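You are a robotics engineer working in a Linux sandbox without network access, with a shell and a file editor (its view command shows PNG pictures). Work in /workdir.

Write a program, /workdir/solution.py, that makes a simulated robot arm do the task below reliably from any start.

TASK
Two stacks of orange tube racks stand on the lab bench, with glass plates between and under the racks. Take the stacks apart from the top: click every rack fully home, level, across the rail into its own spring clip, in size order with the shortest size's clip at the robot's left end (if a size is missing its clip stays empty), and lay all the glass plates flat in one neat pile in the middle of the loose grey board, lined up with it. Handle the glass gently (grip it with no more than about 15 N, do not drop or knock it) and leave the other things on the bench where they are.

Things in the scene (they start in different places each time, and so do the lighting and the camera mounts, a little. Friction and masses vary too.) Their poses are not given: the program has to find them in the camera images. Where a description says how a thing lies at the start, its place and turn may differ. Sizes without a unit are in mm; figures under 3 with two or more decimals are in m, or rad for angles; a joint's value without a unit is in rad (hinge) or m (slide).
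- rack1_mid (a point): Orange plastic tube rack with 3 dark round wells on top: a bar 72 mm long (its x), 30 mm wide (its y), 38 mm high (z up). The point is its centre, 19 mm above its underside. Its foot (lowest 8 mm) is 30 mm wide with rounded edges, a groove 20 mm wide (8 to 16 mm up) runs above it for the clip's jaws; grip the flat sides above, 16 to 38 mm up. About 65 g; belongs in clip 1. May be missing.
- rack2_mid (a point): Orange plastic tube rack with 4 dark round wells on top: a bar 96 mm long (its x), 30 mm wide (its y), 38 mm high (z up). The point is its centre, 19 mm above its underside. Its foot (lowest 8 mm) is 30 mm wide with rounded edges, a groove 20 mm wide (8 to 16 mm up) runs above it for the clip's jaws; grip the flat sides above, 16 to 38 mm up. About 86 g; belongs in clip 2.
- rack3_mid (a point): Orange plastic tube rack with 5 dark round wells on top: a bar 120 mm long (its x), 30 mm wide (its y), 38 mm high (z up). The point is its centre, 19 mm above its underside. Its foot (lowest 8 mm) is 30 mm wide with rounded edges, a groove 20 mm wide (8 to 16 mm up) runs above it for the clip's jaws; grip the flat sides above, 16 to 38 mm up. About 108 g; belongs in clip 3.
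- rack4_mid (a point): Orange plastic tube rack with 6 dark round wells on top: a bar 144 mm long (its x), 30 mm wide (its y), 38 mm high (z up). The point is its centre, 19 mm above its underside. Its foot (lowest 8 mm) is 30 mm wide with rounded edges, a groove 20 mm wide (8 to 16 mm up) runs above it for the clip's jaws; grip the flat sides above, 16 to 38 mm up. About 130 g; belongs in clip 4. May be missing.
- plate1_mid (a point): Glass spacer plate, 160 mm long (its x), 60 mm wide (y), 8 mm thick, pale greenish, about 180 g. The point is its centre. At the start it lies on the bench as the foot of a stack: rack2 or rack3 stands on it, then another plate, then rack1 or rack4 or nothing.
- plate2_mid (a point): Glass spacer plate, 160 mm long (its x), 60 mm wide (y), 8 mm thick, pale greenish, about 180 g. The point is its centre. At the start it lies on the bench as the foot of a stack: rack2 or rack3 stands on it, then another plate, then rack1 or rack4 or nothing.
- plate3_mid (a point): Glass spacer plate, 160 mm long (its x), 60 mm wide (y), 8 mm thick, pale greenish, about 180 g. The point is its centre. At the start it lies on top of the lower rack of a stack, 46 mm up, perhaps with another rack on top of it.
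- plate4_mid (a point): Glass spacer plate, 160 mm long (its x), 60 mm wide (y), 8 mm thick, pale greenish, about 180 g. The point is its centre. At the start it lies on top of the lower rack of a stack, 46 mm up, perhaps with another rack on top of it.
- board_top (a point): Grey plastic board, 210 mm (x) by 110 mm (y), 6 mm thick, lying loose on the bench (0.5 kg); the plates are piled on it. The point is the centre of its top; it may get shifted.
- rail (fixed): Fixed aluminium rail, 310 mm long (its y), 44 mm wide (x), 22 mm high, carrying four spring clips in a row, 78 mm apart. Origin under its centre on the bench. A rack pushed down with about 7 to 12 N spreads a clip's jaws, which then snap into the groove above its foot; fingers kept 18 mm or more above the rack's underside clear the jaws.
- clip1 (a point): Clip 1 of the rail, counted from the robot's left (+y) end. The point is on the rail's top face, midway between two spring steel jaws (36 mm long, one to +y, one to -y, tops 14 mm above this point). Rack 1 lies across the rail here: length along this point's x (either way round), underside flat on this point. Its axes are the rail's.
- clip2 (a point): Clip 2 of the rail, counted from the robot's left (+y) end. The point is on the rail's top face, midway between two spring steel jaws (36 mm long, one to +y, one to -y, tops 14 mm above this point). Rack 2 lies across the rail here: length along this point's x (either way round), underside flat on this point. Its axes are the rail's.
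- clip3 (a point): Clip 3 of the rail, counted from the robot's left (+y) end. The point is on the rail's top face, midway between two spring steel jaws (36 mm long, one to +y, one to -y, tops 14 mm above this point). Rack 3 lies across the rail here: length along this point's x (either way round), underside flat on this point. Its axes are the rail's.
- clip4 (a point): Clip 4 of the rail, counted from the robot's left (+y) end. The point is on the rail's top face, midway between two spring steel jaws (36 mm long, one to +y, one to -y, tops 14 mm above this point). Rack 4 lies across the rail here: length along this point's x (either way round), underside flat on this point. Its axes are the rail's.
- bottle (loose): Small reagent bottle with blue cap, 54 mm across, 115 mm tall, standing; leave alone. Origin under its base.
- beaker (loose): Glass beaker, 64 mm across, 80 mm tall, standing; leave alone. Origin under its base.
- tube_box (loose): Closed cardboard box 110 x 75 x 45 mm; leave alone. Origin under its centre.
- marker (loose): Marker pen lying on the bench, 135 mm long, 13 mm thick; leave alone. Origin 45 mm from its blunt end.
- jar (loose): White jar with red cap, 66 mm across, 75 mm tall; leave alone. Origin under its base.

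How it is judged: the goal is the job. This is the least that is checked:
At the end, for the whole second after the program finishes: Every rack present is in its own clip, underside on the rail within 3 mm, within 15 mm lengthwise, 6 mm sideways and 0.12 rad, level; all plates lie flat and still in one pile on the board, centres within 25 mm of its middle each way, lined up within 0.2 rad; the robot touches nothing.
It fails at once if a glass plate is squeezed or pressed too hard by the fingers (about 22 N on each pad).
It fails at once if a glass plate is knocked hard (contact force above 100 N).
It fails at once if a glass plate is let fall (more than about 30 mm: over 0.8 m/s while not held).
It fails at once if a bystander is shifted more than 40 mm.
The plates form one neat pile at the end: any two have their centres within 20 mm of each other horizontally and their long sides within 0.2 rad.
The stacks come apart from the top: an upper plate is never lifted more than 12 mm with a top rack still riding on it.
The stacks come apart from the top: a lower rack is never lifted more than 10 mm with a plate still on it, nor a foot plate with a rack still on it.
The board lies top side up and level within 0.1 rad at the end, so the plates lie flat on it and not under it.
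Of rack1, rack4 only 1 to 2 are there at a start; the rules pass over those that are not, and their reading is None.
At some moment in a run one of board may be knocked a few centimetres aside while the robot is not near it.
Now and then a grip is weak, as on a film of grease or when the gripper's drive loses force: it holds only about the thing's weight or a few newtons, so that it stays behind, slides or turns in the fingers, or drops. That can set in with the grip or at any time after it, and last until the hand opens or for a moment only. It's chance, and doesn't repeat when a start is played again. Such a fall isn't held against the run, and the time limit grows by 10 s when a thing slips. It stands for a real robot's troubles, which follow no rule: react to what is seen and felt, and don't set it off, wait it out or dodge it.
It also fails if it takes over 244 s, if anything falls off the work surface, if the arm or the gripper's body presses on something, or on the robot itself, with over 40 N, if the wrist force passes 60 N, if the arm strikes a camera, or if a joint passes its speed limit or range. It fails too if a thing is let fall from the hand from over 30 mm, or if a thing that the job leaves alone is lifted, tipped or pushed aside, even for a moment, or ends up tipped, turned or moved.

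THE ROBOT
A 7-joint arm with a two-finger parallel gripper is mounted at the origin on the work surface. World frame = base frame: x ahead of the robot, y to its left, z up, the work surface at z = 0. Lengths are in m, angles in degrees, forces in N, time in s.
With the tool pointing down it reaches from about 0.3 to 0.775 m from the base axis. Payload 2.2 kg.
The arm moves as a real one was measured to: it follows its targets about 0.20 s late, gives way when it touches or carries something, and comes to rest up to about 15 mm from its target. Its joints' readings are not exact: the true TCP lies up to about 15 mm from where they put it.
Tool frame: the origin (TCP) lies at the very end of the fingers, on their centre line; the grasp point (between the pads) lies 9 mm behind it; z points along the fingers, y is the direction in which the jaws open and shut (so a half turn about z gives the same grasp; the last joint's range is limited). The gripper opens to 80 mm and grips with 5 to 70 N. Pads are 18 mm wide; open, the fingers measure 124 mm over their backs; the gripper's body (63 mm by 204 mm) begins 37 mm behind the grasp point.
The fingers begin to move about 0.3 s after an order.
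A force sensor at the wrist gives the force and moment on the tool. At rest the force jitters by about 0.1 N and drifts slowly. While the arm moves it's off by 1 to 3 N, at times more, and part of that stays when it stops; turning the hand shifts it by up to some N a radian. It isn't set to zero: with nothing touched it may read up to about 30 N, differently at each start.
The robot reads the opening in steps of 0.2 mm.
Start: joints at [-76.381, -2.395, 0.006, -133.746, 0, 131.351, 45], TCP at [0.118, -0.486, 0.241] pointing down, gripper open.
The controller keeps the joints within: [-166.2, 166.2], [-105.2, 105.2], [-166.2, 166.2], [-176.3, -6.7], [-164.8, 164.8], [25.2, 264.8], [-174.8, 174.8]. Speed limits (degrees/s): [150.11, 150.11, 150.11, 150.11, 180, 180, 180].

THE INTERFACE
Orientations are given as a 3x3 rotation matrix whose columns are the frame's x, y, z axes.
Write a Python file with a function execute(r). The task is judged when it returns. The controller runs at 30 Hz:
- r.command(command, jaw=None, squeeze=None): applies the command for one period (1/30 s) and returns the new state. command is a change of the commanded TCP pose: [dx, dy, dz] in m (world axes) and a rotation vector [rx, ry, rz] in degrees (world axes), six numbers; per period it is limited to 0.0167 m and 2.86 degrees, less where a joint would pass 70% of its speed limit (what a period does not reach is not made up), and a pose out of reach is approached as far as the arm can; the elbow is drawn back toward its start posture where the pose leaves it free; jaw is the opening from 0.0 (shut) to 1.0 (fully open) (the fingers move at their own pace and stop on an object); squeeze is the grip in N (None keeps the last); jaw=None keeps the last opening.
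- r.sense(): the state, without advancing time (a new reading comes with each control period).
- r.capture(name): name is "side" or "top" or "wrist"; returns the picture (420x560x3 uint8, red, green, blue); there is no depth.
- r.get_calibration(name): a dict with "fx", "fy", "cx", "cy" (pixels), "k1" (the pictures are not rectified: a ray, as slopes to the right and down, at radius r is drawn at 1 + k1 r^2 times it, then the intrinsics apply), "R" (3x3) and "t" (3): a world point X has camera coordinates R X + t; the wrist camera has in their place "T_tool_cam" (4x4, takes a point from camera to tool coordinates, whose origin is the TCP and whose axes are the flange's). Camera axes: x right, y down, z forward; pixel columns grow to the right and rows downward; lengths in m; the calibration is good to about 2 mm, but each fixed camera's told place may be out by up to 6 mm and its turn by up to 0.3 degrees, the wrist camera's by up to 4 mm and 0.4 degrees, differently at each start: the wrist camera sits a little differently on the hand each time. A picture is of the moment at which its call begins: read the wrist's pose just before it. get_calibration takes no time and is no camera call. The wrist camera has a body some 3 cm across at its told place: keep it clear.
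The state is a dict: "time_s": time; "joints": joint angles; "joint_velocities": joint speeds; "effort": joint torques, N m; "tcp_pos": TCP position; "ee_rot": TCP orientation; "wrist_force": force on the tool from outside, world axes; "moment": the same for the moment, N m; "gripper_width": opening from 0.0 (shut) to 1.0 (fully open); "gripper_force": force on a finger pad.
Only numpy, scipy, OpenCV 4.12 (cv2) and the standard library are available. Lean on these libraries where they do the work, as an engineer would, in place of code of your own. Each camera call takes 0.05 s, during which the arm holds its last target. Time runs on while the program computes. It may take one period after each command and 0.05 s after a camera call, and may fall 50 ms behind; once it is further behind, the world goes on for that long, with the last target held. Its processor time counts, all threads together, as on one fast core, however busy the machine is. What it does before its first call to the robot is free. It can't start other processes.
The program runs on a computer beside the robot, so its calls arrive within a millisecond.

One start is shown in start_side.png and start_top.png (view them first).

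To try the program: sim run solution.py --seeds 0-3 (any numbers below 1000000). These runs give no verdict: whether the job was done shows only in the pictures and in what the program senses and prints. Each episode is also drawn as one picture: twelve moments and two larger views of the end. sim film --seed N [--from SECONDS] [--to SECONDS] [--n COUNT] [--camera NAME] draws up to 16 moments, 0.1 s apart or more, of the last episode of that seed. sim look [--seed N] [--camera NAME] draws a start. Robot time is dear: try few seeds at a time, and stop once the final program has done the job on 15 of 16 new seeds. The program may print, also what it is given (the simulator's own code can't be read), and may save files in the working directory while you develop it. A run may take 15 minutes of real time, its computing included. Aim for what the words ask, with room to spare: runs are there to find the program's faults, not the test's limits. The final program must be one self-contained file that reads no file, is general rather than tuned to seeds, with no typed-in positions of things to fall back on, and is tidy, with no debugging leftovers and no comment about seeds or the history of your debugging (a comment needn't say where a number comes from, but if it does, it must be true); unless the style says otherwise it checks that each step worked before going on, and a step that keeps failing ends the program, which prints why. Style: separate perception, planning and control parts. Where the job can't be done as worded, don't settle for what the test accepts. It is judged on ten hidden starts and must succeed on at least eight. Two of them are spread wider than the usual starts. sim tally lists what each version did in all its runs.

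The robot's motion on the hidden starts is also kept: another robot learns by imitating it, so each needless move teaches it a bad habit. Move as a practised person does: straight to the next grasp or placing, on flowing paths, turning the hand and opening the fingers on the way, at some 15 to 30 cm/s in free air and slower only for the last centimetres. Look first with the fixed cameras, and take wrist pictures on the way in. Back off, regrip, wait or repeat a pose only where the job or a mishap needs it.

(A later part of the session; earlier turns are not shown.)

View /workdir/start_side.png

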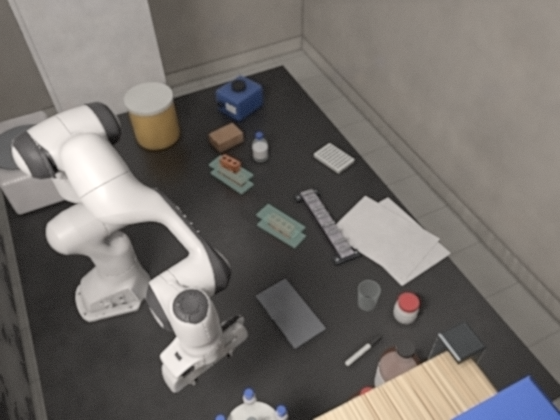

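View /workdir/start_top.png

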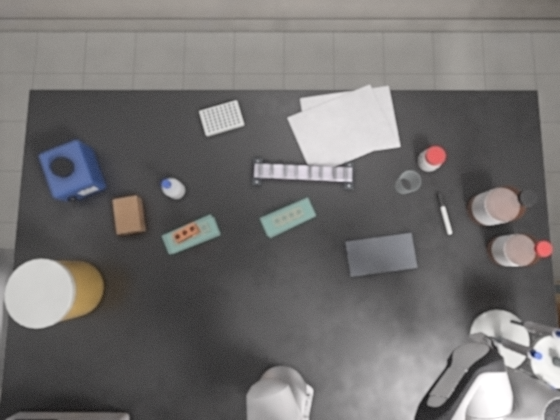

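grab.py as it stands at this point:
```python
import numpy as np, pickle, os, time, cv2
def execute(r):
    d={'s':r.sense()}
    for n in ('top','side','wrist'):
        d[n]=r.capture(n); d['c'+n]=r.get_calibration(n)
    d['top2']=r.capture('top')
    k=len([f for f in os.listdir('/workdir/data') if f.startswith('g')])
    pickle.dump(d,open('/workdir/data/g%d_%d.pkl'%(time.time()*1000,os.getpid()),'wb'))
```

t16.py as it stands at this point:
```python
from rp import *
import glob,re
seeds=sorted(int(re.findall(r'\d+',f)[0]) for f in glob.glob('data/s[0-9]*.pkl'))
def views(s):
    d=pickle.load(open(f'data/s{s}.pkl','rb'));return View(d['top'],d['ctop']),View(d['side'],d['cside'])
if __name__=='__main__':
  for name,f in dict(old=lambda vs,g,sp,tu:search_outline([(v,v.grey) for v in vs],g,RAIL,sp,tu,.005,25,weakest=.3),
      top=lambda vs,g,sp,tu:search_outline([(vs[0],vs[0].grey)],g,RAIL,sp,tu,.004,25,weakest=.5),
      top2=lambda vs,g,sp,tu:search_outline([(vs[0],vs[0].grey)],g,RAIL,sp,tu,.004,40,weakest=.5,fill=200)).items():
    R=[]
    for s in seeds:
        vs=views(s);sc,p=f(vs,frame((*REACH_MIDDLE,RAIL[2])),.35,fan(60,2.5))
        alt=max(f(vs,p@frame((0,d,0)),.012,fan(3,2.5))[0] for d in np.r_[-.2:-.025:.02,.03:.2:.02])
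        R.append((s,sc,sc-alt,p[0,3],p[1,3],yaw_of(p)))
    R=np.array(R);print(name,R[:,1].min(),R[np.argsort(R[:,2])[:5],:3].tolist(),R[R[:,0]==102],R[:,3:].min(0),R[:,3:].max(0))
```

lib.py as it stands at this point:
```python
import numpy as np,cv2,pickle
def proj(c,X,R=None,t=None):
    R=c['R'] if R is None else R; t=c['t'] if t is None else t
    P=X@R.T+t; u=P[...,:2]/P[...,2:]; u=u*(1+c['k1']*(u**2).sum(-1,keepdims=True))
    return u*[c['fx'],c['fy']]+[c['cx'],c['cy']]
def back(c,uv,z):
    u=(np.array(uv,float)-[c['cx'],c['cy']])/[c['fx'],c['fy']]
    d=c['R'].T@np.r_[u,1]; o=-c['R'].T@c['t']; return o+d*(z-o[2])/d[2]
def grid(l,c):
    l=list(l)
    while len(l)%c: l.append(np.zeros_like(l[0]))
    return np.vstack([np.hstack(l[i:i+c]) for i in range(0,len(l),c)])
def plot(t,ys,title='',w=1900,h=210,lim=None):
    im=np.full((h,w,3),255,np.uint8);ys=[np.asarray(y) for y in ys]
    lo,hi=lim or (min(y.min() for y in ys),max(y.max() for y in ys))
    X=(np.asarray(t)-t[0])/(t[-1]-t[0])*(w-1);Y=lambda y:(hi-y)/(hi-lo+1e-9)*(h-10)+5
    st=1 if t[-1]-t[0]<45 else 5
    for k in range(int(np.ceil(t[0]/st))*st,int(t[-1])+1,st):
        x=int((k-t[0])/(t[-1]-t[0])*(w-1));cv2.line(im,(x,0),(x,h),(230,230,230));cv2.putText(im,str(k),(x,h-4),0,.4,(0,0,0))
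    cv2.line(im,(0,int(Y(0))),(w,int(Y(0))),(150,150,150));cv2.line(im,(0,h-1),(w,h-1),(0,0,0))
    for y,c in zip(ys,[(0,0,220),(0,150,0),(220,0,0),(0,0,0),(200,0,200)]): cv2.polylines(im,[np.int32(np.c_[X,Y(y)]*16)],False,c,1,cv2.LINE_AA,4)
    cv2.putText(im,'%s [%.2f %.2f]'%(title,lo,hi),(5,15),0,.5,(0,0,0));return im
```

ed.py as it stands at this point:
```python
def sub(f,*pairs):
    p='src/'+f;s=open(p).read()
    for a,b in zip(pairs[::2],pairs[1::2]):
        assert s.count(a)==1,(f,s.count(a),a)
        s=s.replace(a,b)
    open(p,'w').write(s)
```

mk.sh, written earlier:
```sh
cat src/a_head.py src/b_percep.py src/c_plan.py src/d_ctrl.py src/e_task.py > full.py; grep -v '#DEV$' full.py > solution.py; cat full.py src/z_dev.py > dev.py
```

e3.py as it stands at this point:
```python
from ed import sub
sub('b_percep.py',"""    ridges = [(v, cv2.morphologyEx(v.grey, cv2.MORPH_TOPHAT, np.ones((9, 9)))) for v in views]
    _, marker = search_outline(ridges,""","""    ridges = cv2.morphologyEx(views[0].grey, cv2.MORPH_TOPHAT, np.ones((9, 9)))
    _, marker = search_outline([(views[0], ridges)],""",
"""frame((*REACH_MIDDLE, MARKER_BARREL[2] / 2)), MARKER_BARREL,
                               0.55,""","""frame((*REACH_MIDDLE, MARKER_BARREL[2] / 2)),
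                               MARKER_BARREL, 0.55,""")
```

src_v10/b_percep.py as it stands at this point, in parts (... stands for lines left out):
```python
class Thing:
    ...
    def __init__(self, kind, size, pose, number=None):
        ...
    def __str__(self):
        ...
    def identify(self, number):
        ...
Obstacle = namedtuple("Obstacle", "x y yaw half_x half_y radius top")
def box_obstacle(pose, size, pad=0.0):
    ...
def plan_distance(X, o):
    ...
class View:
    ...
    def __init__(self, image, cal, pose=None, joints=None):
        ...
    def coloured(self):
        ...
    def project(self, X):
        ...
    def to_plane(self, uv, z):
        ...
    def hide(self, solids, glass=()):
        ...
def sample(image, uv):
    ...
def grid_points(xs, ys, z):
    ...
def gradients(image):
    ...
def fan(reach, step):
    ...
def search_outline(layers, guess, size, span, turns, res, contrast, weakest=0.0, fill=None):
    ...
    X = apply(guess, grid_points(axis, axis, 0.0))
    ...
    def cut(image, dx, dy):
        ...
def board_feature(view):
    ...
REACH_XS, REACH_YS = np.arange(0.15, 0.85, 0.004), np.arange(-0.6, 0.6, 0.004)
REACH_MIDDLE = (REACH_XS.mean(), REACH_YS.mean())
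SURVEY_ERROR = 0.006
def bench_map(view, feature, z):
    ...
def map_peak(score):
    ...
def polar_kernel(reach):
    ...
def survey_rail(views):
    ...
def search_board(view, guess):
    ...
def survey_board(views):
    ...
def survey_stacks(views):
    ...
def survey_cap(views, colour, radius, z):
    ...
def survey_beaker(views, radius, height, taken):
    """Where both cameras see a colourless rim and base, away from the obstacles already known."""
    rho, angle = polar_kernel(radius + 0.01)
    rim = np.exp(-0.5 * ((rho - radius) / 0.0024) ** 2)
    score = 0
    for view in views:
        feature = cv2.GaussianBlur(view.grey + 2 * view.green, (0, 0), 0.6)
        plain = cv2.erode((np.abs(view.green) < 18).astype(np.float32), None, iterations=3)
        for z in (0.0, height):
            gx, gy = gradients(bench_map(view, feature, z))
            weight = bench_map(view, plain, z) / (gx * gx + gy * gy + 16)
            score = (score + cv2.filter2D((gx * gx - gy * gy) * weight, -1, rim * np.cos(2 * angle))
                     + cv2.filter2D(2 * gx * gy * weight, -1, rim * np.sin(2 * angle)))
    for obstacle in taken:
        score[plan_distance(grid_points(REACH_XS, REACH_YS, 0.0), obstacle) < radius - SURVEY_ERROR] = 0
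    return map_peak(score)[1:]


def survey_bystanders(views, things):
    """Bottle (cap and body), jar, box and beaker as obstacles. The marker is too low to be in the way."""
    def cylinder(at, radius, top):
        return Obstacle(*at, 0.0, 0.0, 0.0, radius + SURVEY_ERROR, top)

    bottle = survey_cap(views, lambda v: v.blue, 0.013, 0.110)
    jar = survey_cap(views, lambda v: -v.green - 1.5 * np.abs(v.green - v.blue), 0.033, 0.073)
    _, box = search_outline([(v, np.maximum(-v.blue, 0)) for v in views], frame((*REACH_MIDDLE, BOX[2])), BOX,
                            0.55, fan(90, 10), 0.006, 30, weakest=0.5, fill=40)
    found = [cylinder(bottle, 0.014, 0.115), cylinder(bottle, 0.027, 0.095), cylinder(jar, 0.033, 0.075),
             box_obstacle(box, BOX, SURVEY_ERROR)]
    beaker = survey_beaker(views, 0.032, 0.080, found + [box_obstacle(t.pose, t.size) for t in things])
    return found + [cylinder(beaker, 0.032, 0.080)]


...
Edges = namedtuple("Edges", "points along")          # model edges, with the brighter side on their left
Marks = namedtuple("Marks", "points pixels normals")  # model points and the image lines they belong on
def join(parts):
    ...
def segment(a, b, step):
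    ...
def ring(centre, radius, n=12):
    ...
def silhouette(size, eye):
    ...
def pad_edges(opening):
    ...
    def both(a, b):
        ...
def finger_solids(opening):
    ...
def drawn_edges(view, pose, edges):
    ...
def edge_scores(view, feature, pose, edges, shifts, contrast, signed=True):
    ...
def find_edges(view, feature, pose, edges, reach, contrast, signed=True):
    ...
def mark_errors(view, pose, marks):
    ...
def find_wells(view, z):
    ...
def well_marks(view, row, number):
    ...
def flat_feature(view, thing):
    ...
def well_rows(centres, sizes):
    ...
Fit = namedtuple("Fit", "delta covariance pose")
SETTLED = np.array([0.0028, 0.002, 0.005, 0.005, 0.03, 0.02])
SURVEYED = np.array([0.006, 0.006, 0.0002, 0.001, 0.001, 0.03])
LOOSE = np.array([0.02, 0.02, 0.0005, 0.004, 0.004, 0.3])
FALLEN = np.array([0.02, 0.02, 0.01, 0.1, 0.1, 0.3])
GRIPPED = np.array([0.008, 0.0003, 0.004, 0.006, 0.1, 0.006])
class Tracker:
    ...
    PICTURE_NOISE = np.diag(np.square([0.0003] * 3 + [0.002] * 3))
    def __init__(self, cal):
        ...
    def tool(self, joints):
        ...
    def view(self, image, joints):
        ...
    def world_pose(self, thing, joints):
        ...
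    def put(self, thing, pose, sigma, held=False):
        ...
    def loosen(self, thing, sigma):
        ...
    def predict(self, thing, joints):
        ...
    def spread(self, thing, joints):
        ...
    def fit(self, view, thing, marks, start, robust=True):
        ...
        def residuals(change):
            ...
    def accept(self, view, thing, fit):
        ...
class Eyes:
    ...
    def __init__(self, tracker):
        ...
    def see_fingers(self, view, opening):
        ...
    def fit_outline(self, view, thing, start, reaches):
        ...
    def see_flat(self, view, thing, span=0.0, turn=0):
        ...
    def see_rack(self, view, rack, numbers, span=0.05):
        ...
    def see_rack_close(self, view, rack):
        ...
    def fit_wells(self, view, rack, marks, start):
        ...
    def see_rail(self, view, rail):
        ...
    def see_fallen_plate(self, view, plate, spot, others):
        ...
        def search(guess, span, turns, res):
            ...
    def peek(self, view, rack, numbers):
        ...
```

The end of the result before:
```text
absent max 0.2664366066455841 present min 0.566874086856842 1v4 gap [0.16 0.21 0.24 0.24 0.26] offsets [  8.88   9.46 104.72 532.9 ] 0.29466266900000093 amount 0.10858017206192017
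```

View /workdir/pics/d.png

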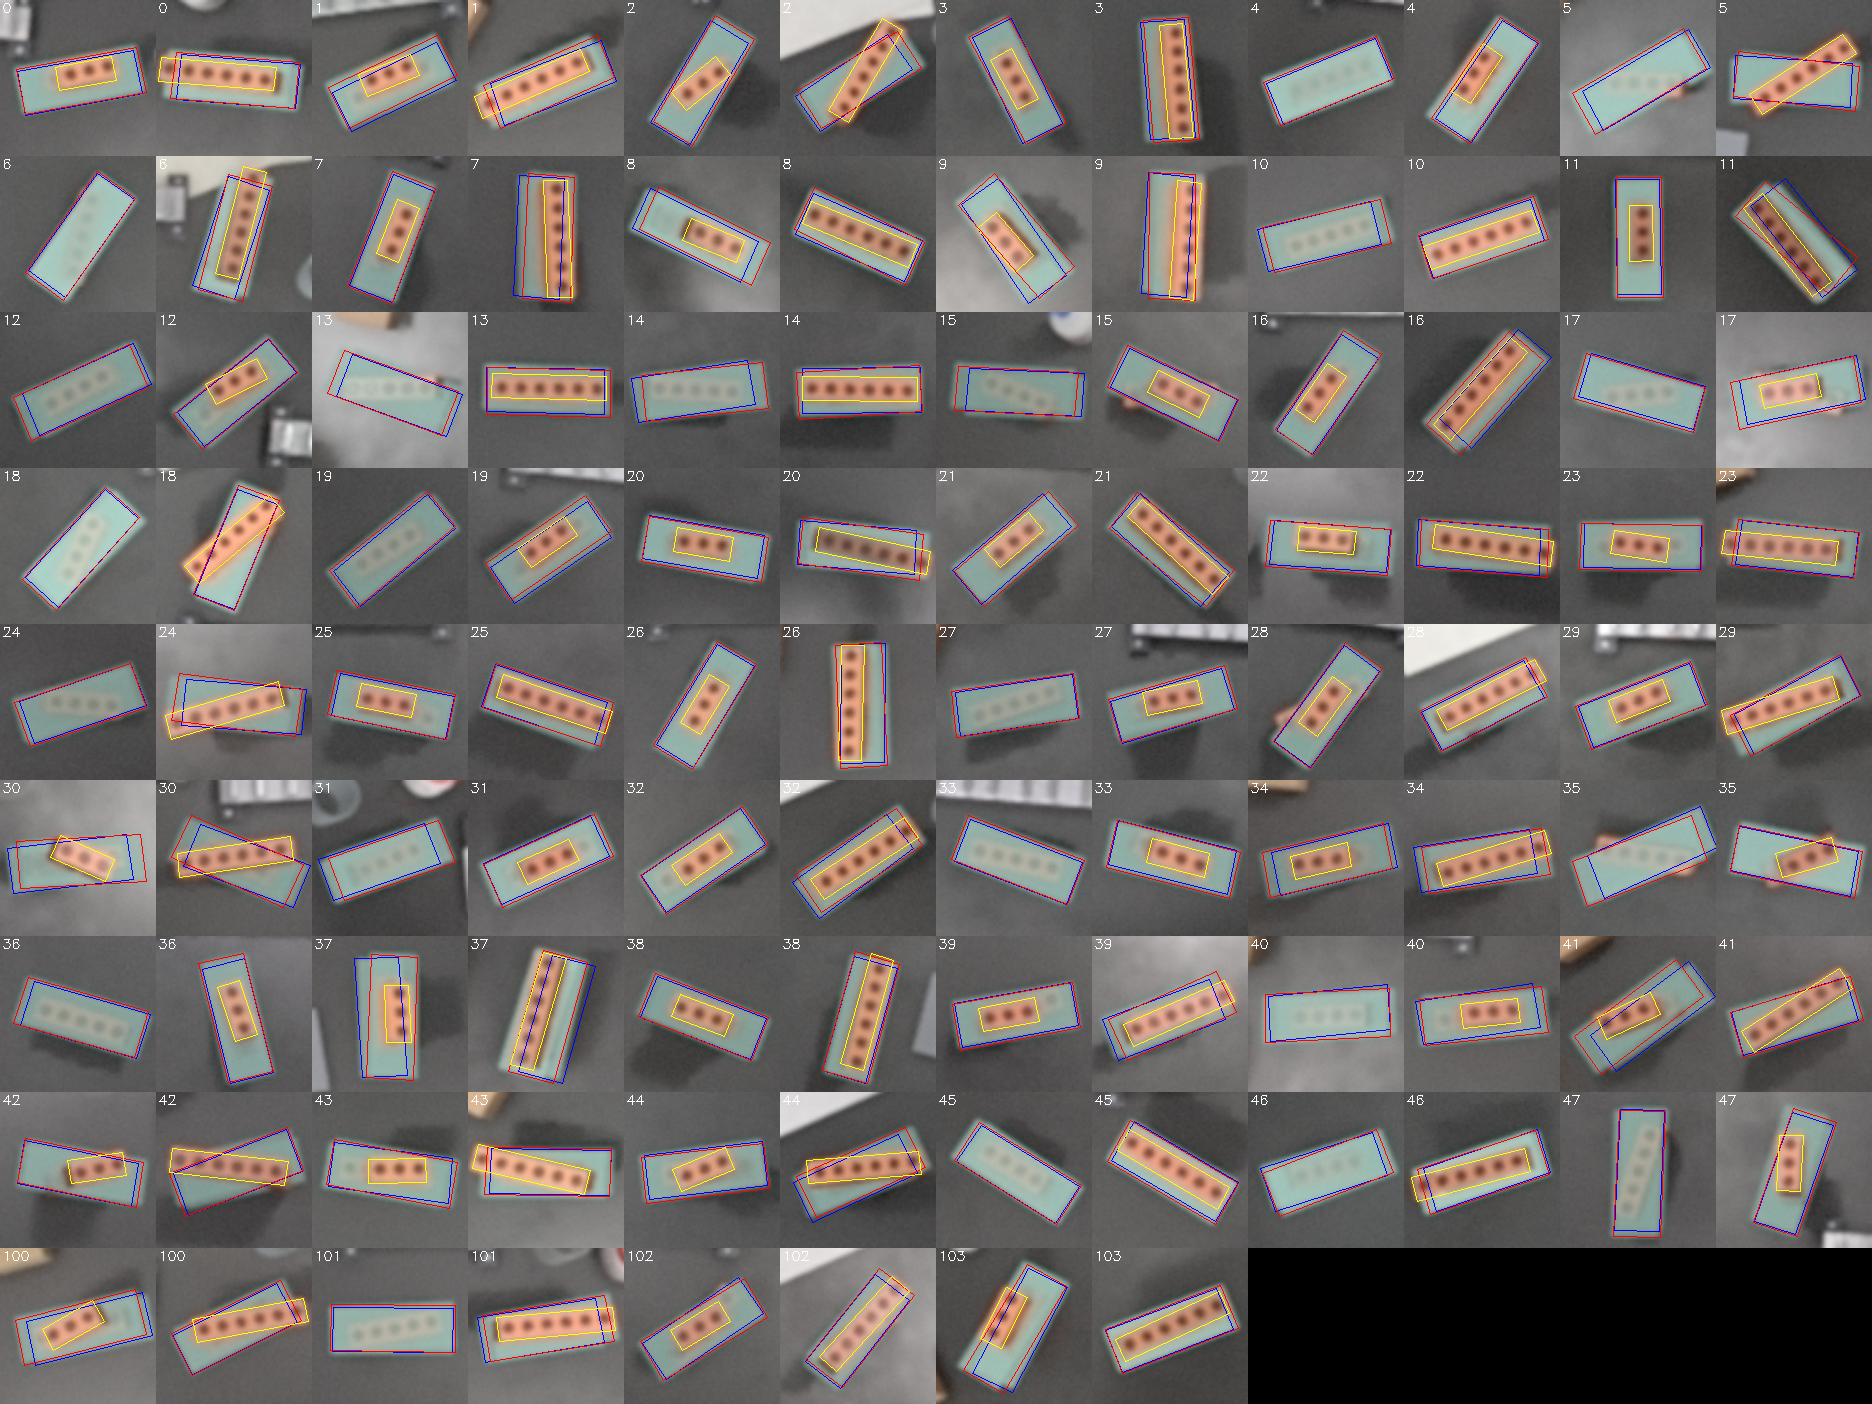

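```bash
cd /workdir && ls data/g* 2>/dev/null | wc -l; rm -f data/g[0-9]*; for s in $(seq 200 241); do sim run grab.py --seeds $s-$s >/dev/null; mv data/g[0-9]*.pkl data/s$s.pkl; done; python3 t17.py 200 241
```

View /workdir/pics/d.png

View /workdir/pics/d2.png

```text
0
absent max 0.2708645164966583 present min 0.566874086856842 1v4 gap [0.16 0.19 0.19 0.19 0.21] offsets [ 10.91   9.46 157.08 533.3 ] 0.27475141000000036 amount 0.10162197798490524
```

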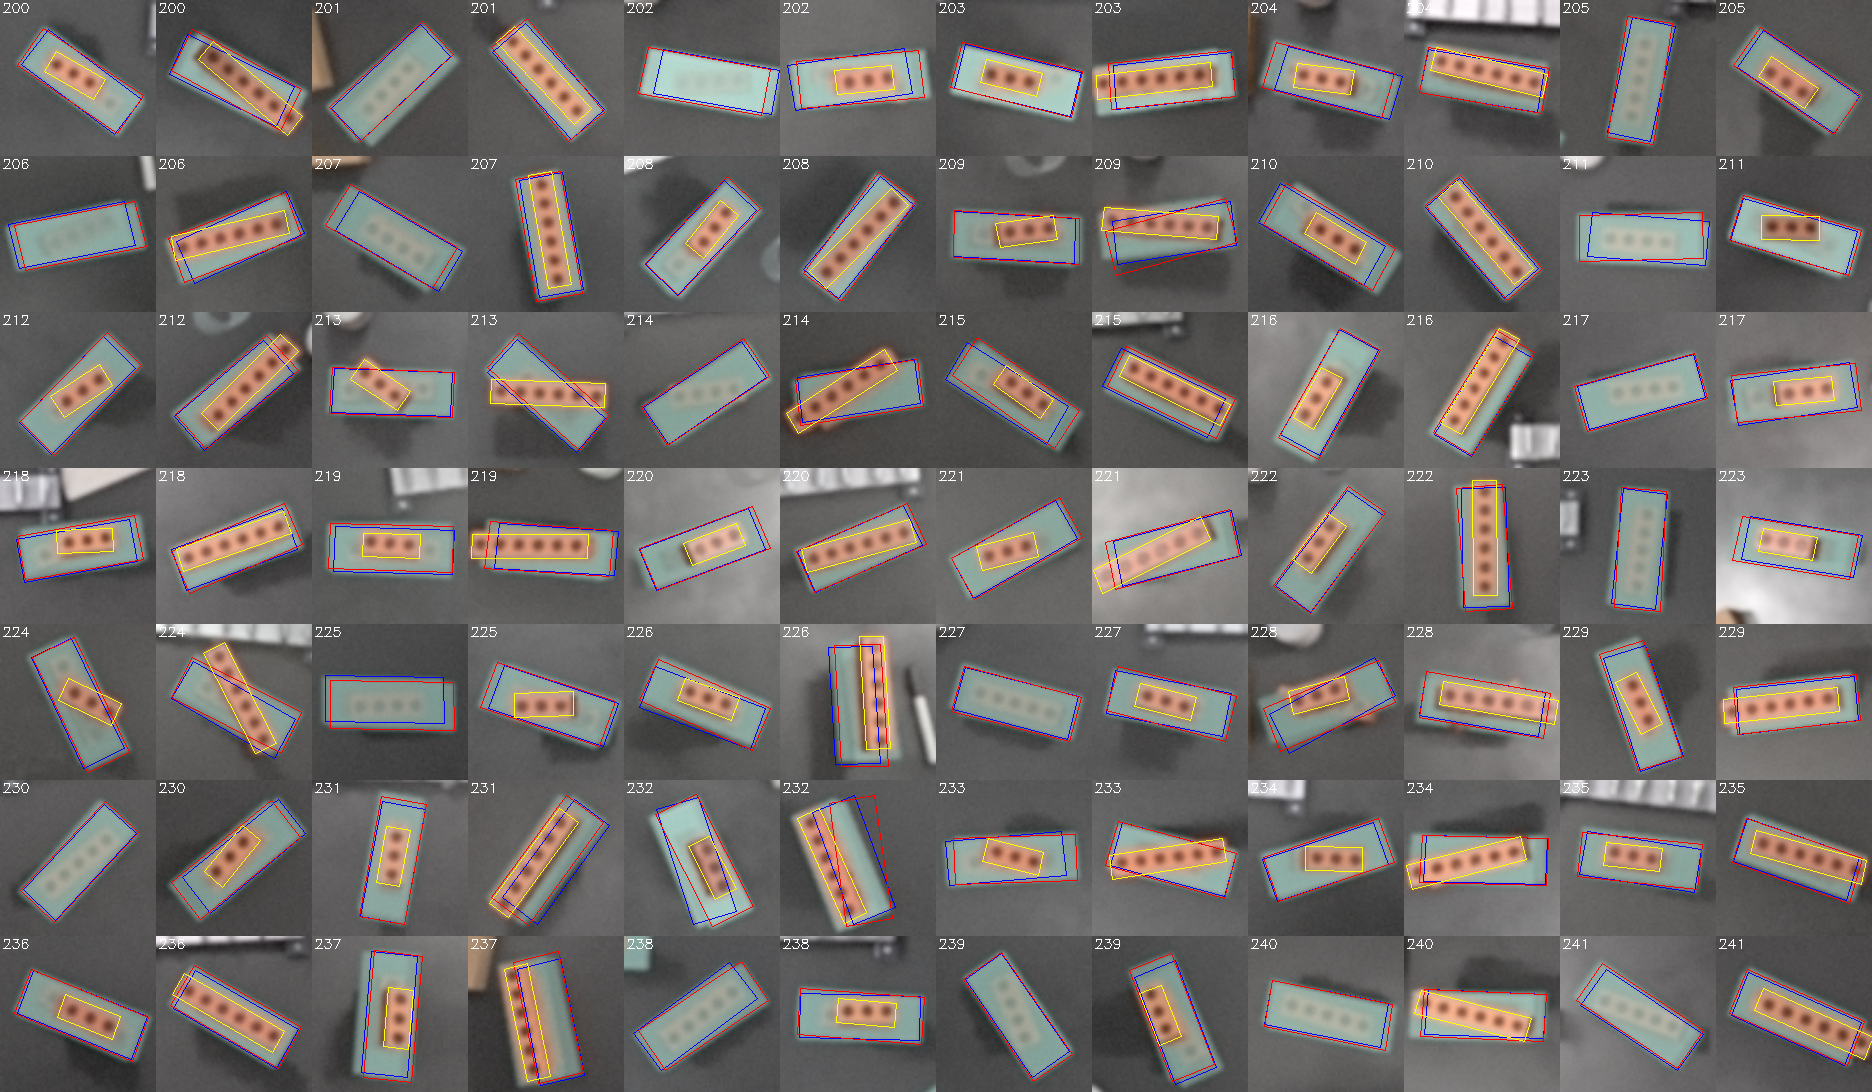

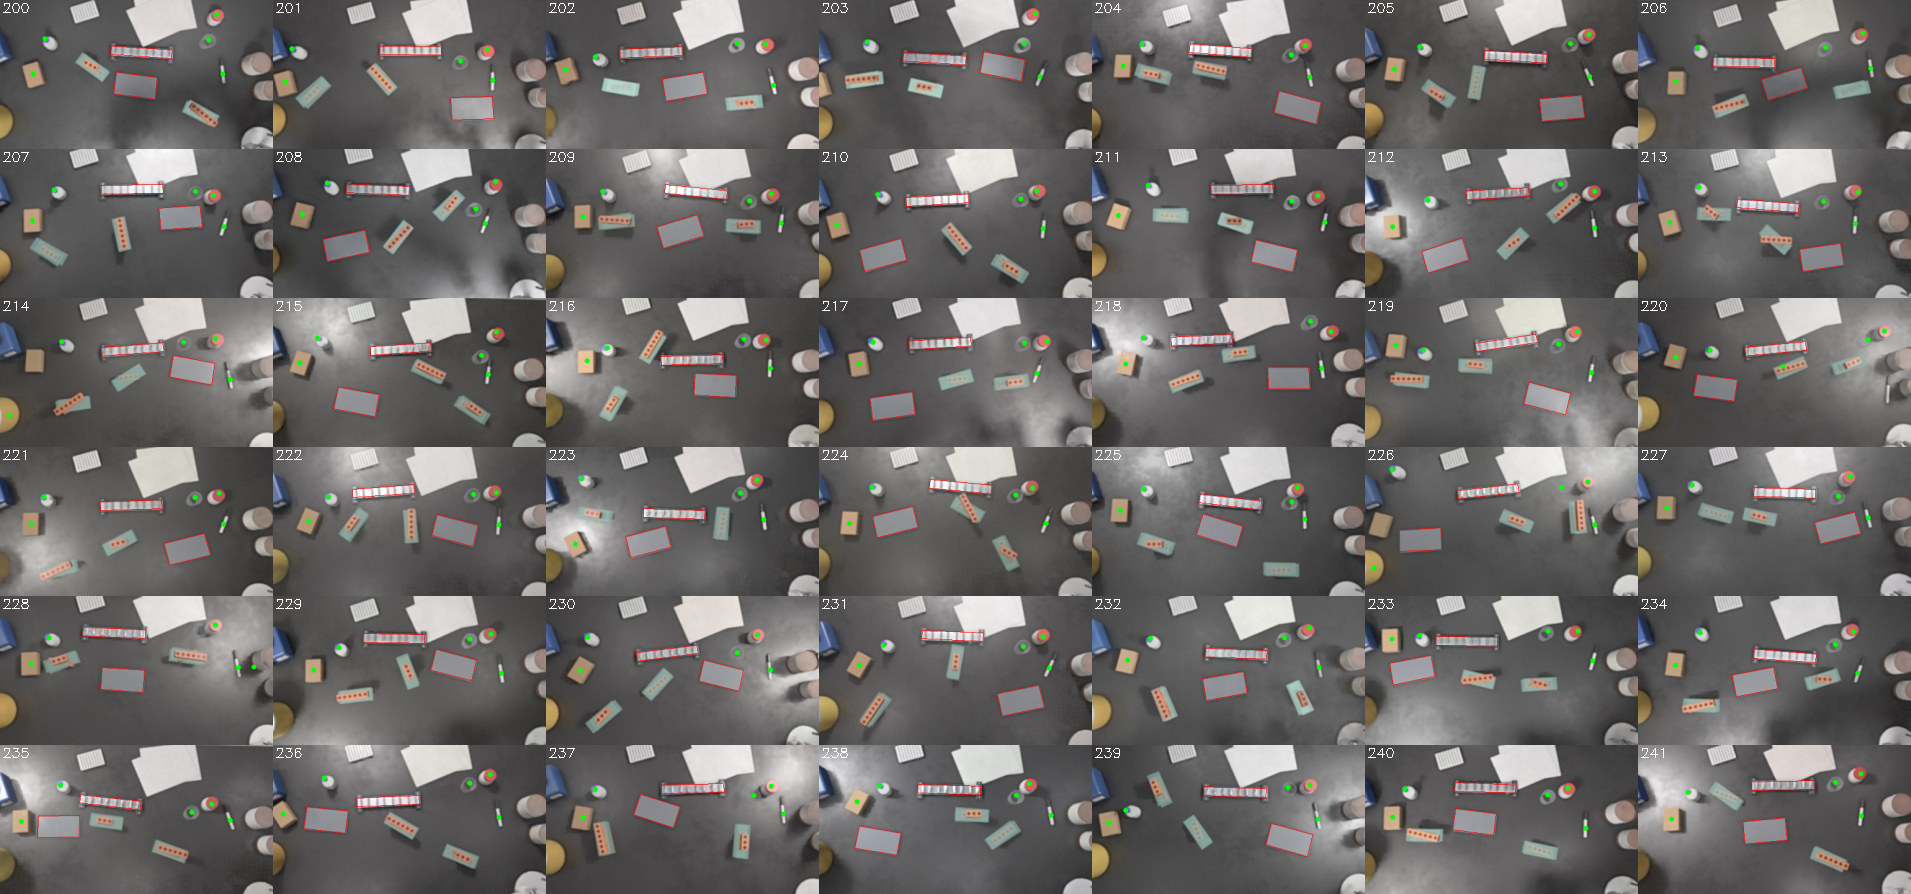

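```bash
cd /workdir && cat > t18.py <<'E'
from t16 import *
from lib import grid
sc=pickle.load(open('data/scenes.pkl','rb'))
for s in (200,212,223,235,3,214):
    v=views(s)[0];b=sc[s][3][3];u=v.project(np.array([b.x,b.y,b.top])).astype(int);print(s,round(b.x,2),round(b.y,2),v.grey[u[1],u[0]],v.green[u[1],u[0]],v.blue[u[1],u[0]])
for i,n in ((0,'bottle'),(2,'jar'),(3,'box'),(4,'marker'),(5,'beaker')):
    P=np.array([sc[s][3][i][:2] for s in seeds]);d=np.linalg.norm(P-np.median(P,0),axis=1);print(n,np.median(P,0),[(seeds[k],P[k].round(2).tolist()) for k in np.argsort(-d)[:4]])
o=[]
for s in (228,226,220,237,230,214):
    d=pickle.load(open(f'data/s{s}.pkl','rb'))
    for v,n in zip(views(s),('top','side')):
        c=v.project(np.array([.58,-.36,.04])).astype(int);im=cv2.resize(d[n][c[1]-65:c[1]+65,c[0]-80:c[0]+80,::-1],None,fx=3,fy=3);b=sc[s][3][5]
        cv2.polylines(im,[np.int32((v.project(ring(np.array([b.x,b.y,.08]),.032).points)-c+[80.5,65.5])*3)],True,(0,0,255));o.append(im)
cv2.imwrite('pics/d.png',grid(o,4))
E
python3 t18.py
```

View /workdir/pics/d.png

```text
200 0.52 0.44 154.94792 -32.9778 -62.04854
212 0.5 0.5 182.98442 -31.332138 -66.642685
223 0.4 0.48 172.54277 -34.728683 -63.829086
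235 0.52 0.53 174.45741 -28.077194 -59.19345
3 0.5 0.47 157.48021 -28.74707 -56.053528
214 0.3 0.58 137.9469 -28.438843 -84.03697
bottle [0.65 0.34] [(226, [0.77, 0.48]), (201, [0.64, 0.51]), (28, [0.6, 0.48]), (239, [0.54, 0.44])]
jar [ 0.67 -0.44] [(218, [0.69, -0.57]), (203, [0.8, -0.44]), (200, [0.8, -0.47]), (220, [0.69, -0.56])]
box [0.53 0.47] [(214, [0.3, 0.58]), (226, [0.3, 0.57]), (8, [0.4, 0.37]), (28, [0.48, 0.62])]
marker [ 0.51 -0.49] [(220, [0.53, -0.07]), (29, [0.58, -0.54]), (38, [0.57, -0.53]), (1, [0.5, -0.44])]
beaker [ 0.63 -0.34] [(228, [0.51, -0.58]), (218, [0.74, -0.47]), (44, [0.75, -0.42]), (220, [0.65, -0.48])]
```

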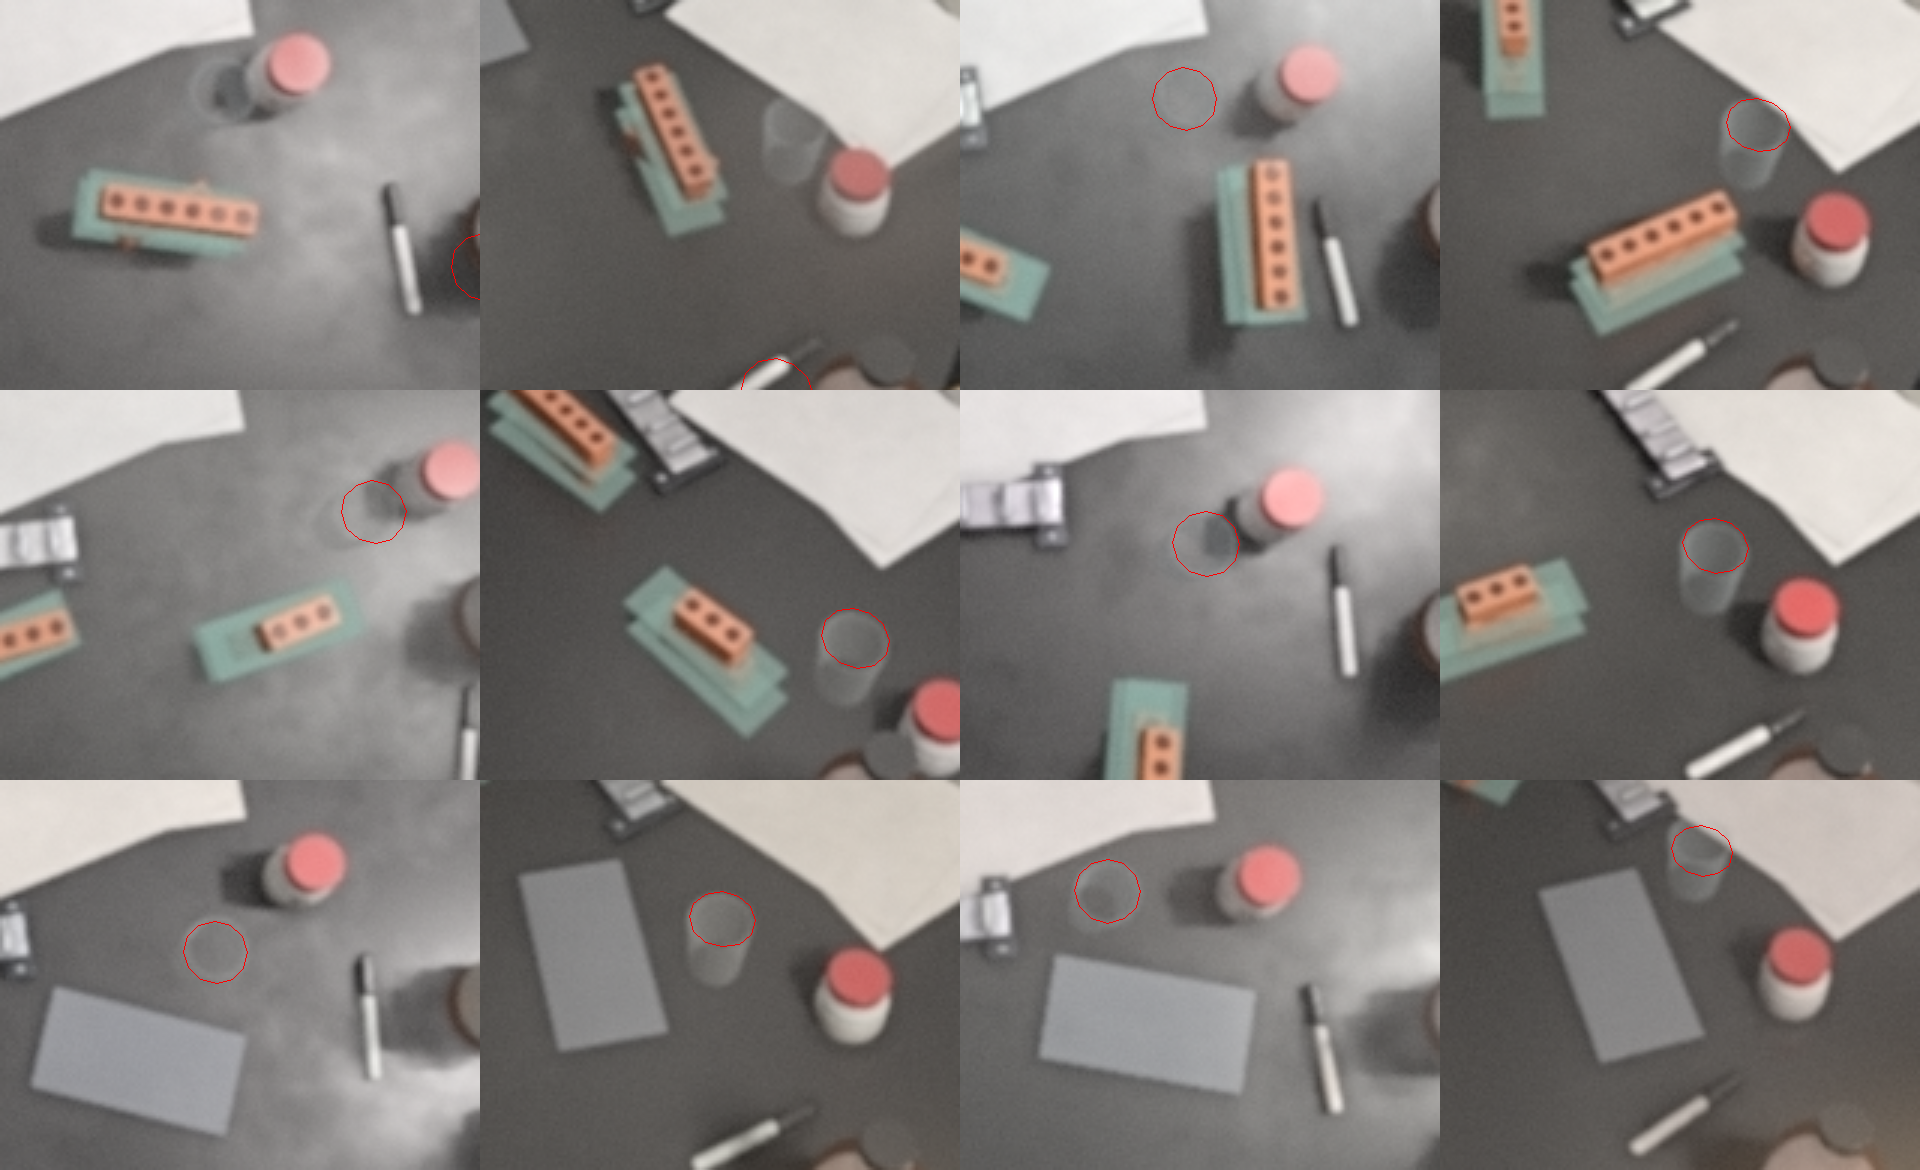

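```bash
cd /workdir && cat > e9.py <<'E'
from ed import sub
sub('b_percep.py',"""            weight = bench_map(view, plain, z) / (gx * gx + gy * gy + 16)
""","""            strength = gx * gx + gy * gy
            weight = bench_map(view, plain, z) / (strength + 16) / (1 + strength / 600)
""",'"""Where both cameras see a colourless rim and base,','"""Where both cameras see a faint, colourless rim and base,',
"""    return map_peak(score)[1:]
""","""    views[0].beaker = score  #DEV
    return map_peak(score)[1:]
""",
"""    _, box = search_outline([(v, np.maximum(-v.blue, 0)) for v in views], frame((*REACH_MIDDLE, BOX[2])), BOX,
                            0.55, fan(90, 10), 0.006, 30, weakest=0.5, fill=40)
    ridges = cv2.morphologyEx(views[0].grey, cv2.MORPH_TOPHAT, np.ones((9, 9)))
    _, marker = search_outline([(views[0], ridges)],""","""    top = views[0]
    cardboard = np.maximum(-top.blue - 2 * np.abs(2.05 * top.green - top.blue), 0)
    _, box = search_outline([(top, cardboard)], frame((*REACH_MIDDLE, BOX[2])), BOX,
                            0.6, fan(90, 6), 0.006, 30, weakest=0.5, fill=40)
    ridges = cv2.morphologyEx(top.grey - 2 * np.abs(top.green), cv2.MORPH_TOPHAT, np.ones((9, 9)))
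    top.box = _  #DEV
    ridges *= cv2.blur(np.abs(top.green), (7, 7)) < 8
    _, marker = search_outline([(top, ridges)],""")
sub('b_percep.py',"top.grey - 2 * np.abs(top.green), cv2.MORPH","top.grey, cv2.MORPH")
E
python3 e9.py; sh mk.sh; cp data/scenes.pkl data/scenes_old.pkl; python3 t17.py 200 241; python3 - <<'E'
from t16 import *
import full
old=pickle.load(open('data/scenes_old.pkl','rb'));new=pickle.load(open('data/scenes.pkl','rb'))
for i,n in ((3,'box'),(4,'marker'),(5,'beaker')):
    print(n,[(s,np.round(old[s][3][i][:3],2).tolist(),np.round(new[s][3][i][:3],2).tolist()) for s in seeds if np.linalg.norm(np.subtract(old[s][3][i][:2],new[s][3][i][:2]))>.013])
R=[]
for s in seeds:
    vs=[full.View(d[n],d['c'+n]) for d in [pickle.load(open(f'data/s{s}.pkl','rb'))] for n in('top','side')];r,b,st,_=new[s];full.survey_bystanders(vs,[r,b]+[k[0] for k in st])
    S=vs[0].beaker;p,x,y=map_peak(S);S[np.linalg.norm(grid_points(REACH_XS,REACH_YS,0.)[...,:2]-[x,y],axis=-1)>.03]*=-1;R.append((s,(-S)[np.linalg.norm(grid_points(REACH_XS,REACH_YS,0.)[...,:2]-[x,y],axis=-1)>.03].max()/p,vs[0].box))
R=np.array(R);print(R[np.argsort(-R[:,1])[:8],:2].tolist(),np.sort(R[:,2])[:6])
E
```

```text
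absent max 0.2708645164966583 present min 0.566874086856842 1v4 gap [0.16 0.19 0.19 0.19 0.21] offsets [ 10.91   9.46 157.08 533.3 ] 0.28663544999999857 amount 0.10162197798490524
box [(214, [0.3, 0.58, -0.17], [0.57, 0.47, -0.1]), (226, [0.3, 0.57, -0.17], [0.51, 0.55, -0.21])]
marker [(220, [0.53, -0.07, -1.26], [0.87, 0.15, 0.31])]
beaker [(2, [0.74, -0.41, 0.0], [0.4, -0.16, 0.0]), (34, [0.61, -0.32, 0.0], [0.3, -0.17, 0.0]), (38, [0.61, -0.36, 0.0], [0.33, -0.04, 0.0]), (45, [0.63, -0.33, 0.0], [0.46, -0.06, 0.0]), (204, [0.63, -0.36, 0.0], [0.49, -0.05, 0.0]), (226, [0.67, -0.34, 0.0], [0.47, -0.04, 0.0]), (237, [0.62, -0.35, 0.0], [0.61, -0.26, 0.0])]
[[47.0, 0.9936810731887817], [38.0, 0.9935462474822998], [102.0, 0.988104522228241], [228.0, 0.9734176397323608], [239.0, 0.9673371911048889], [222.0, 0.9579929709434509], [45.0, 0.9579569101333618], [237.0, 0.9564735889434814]] [0.84 0.88 0.9  0.9  0.9  0.92]
```

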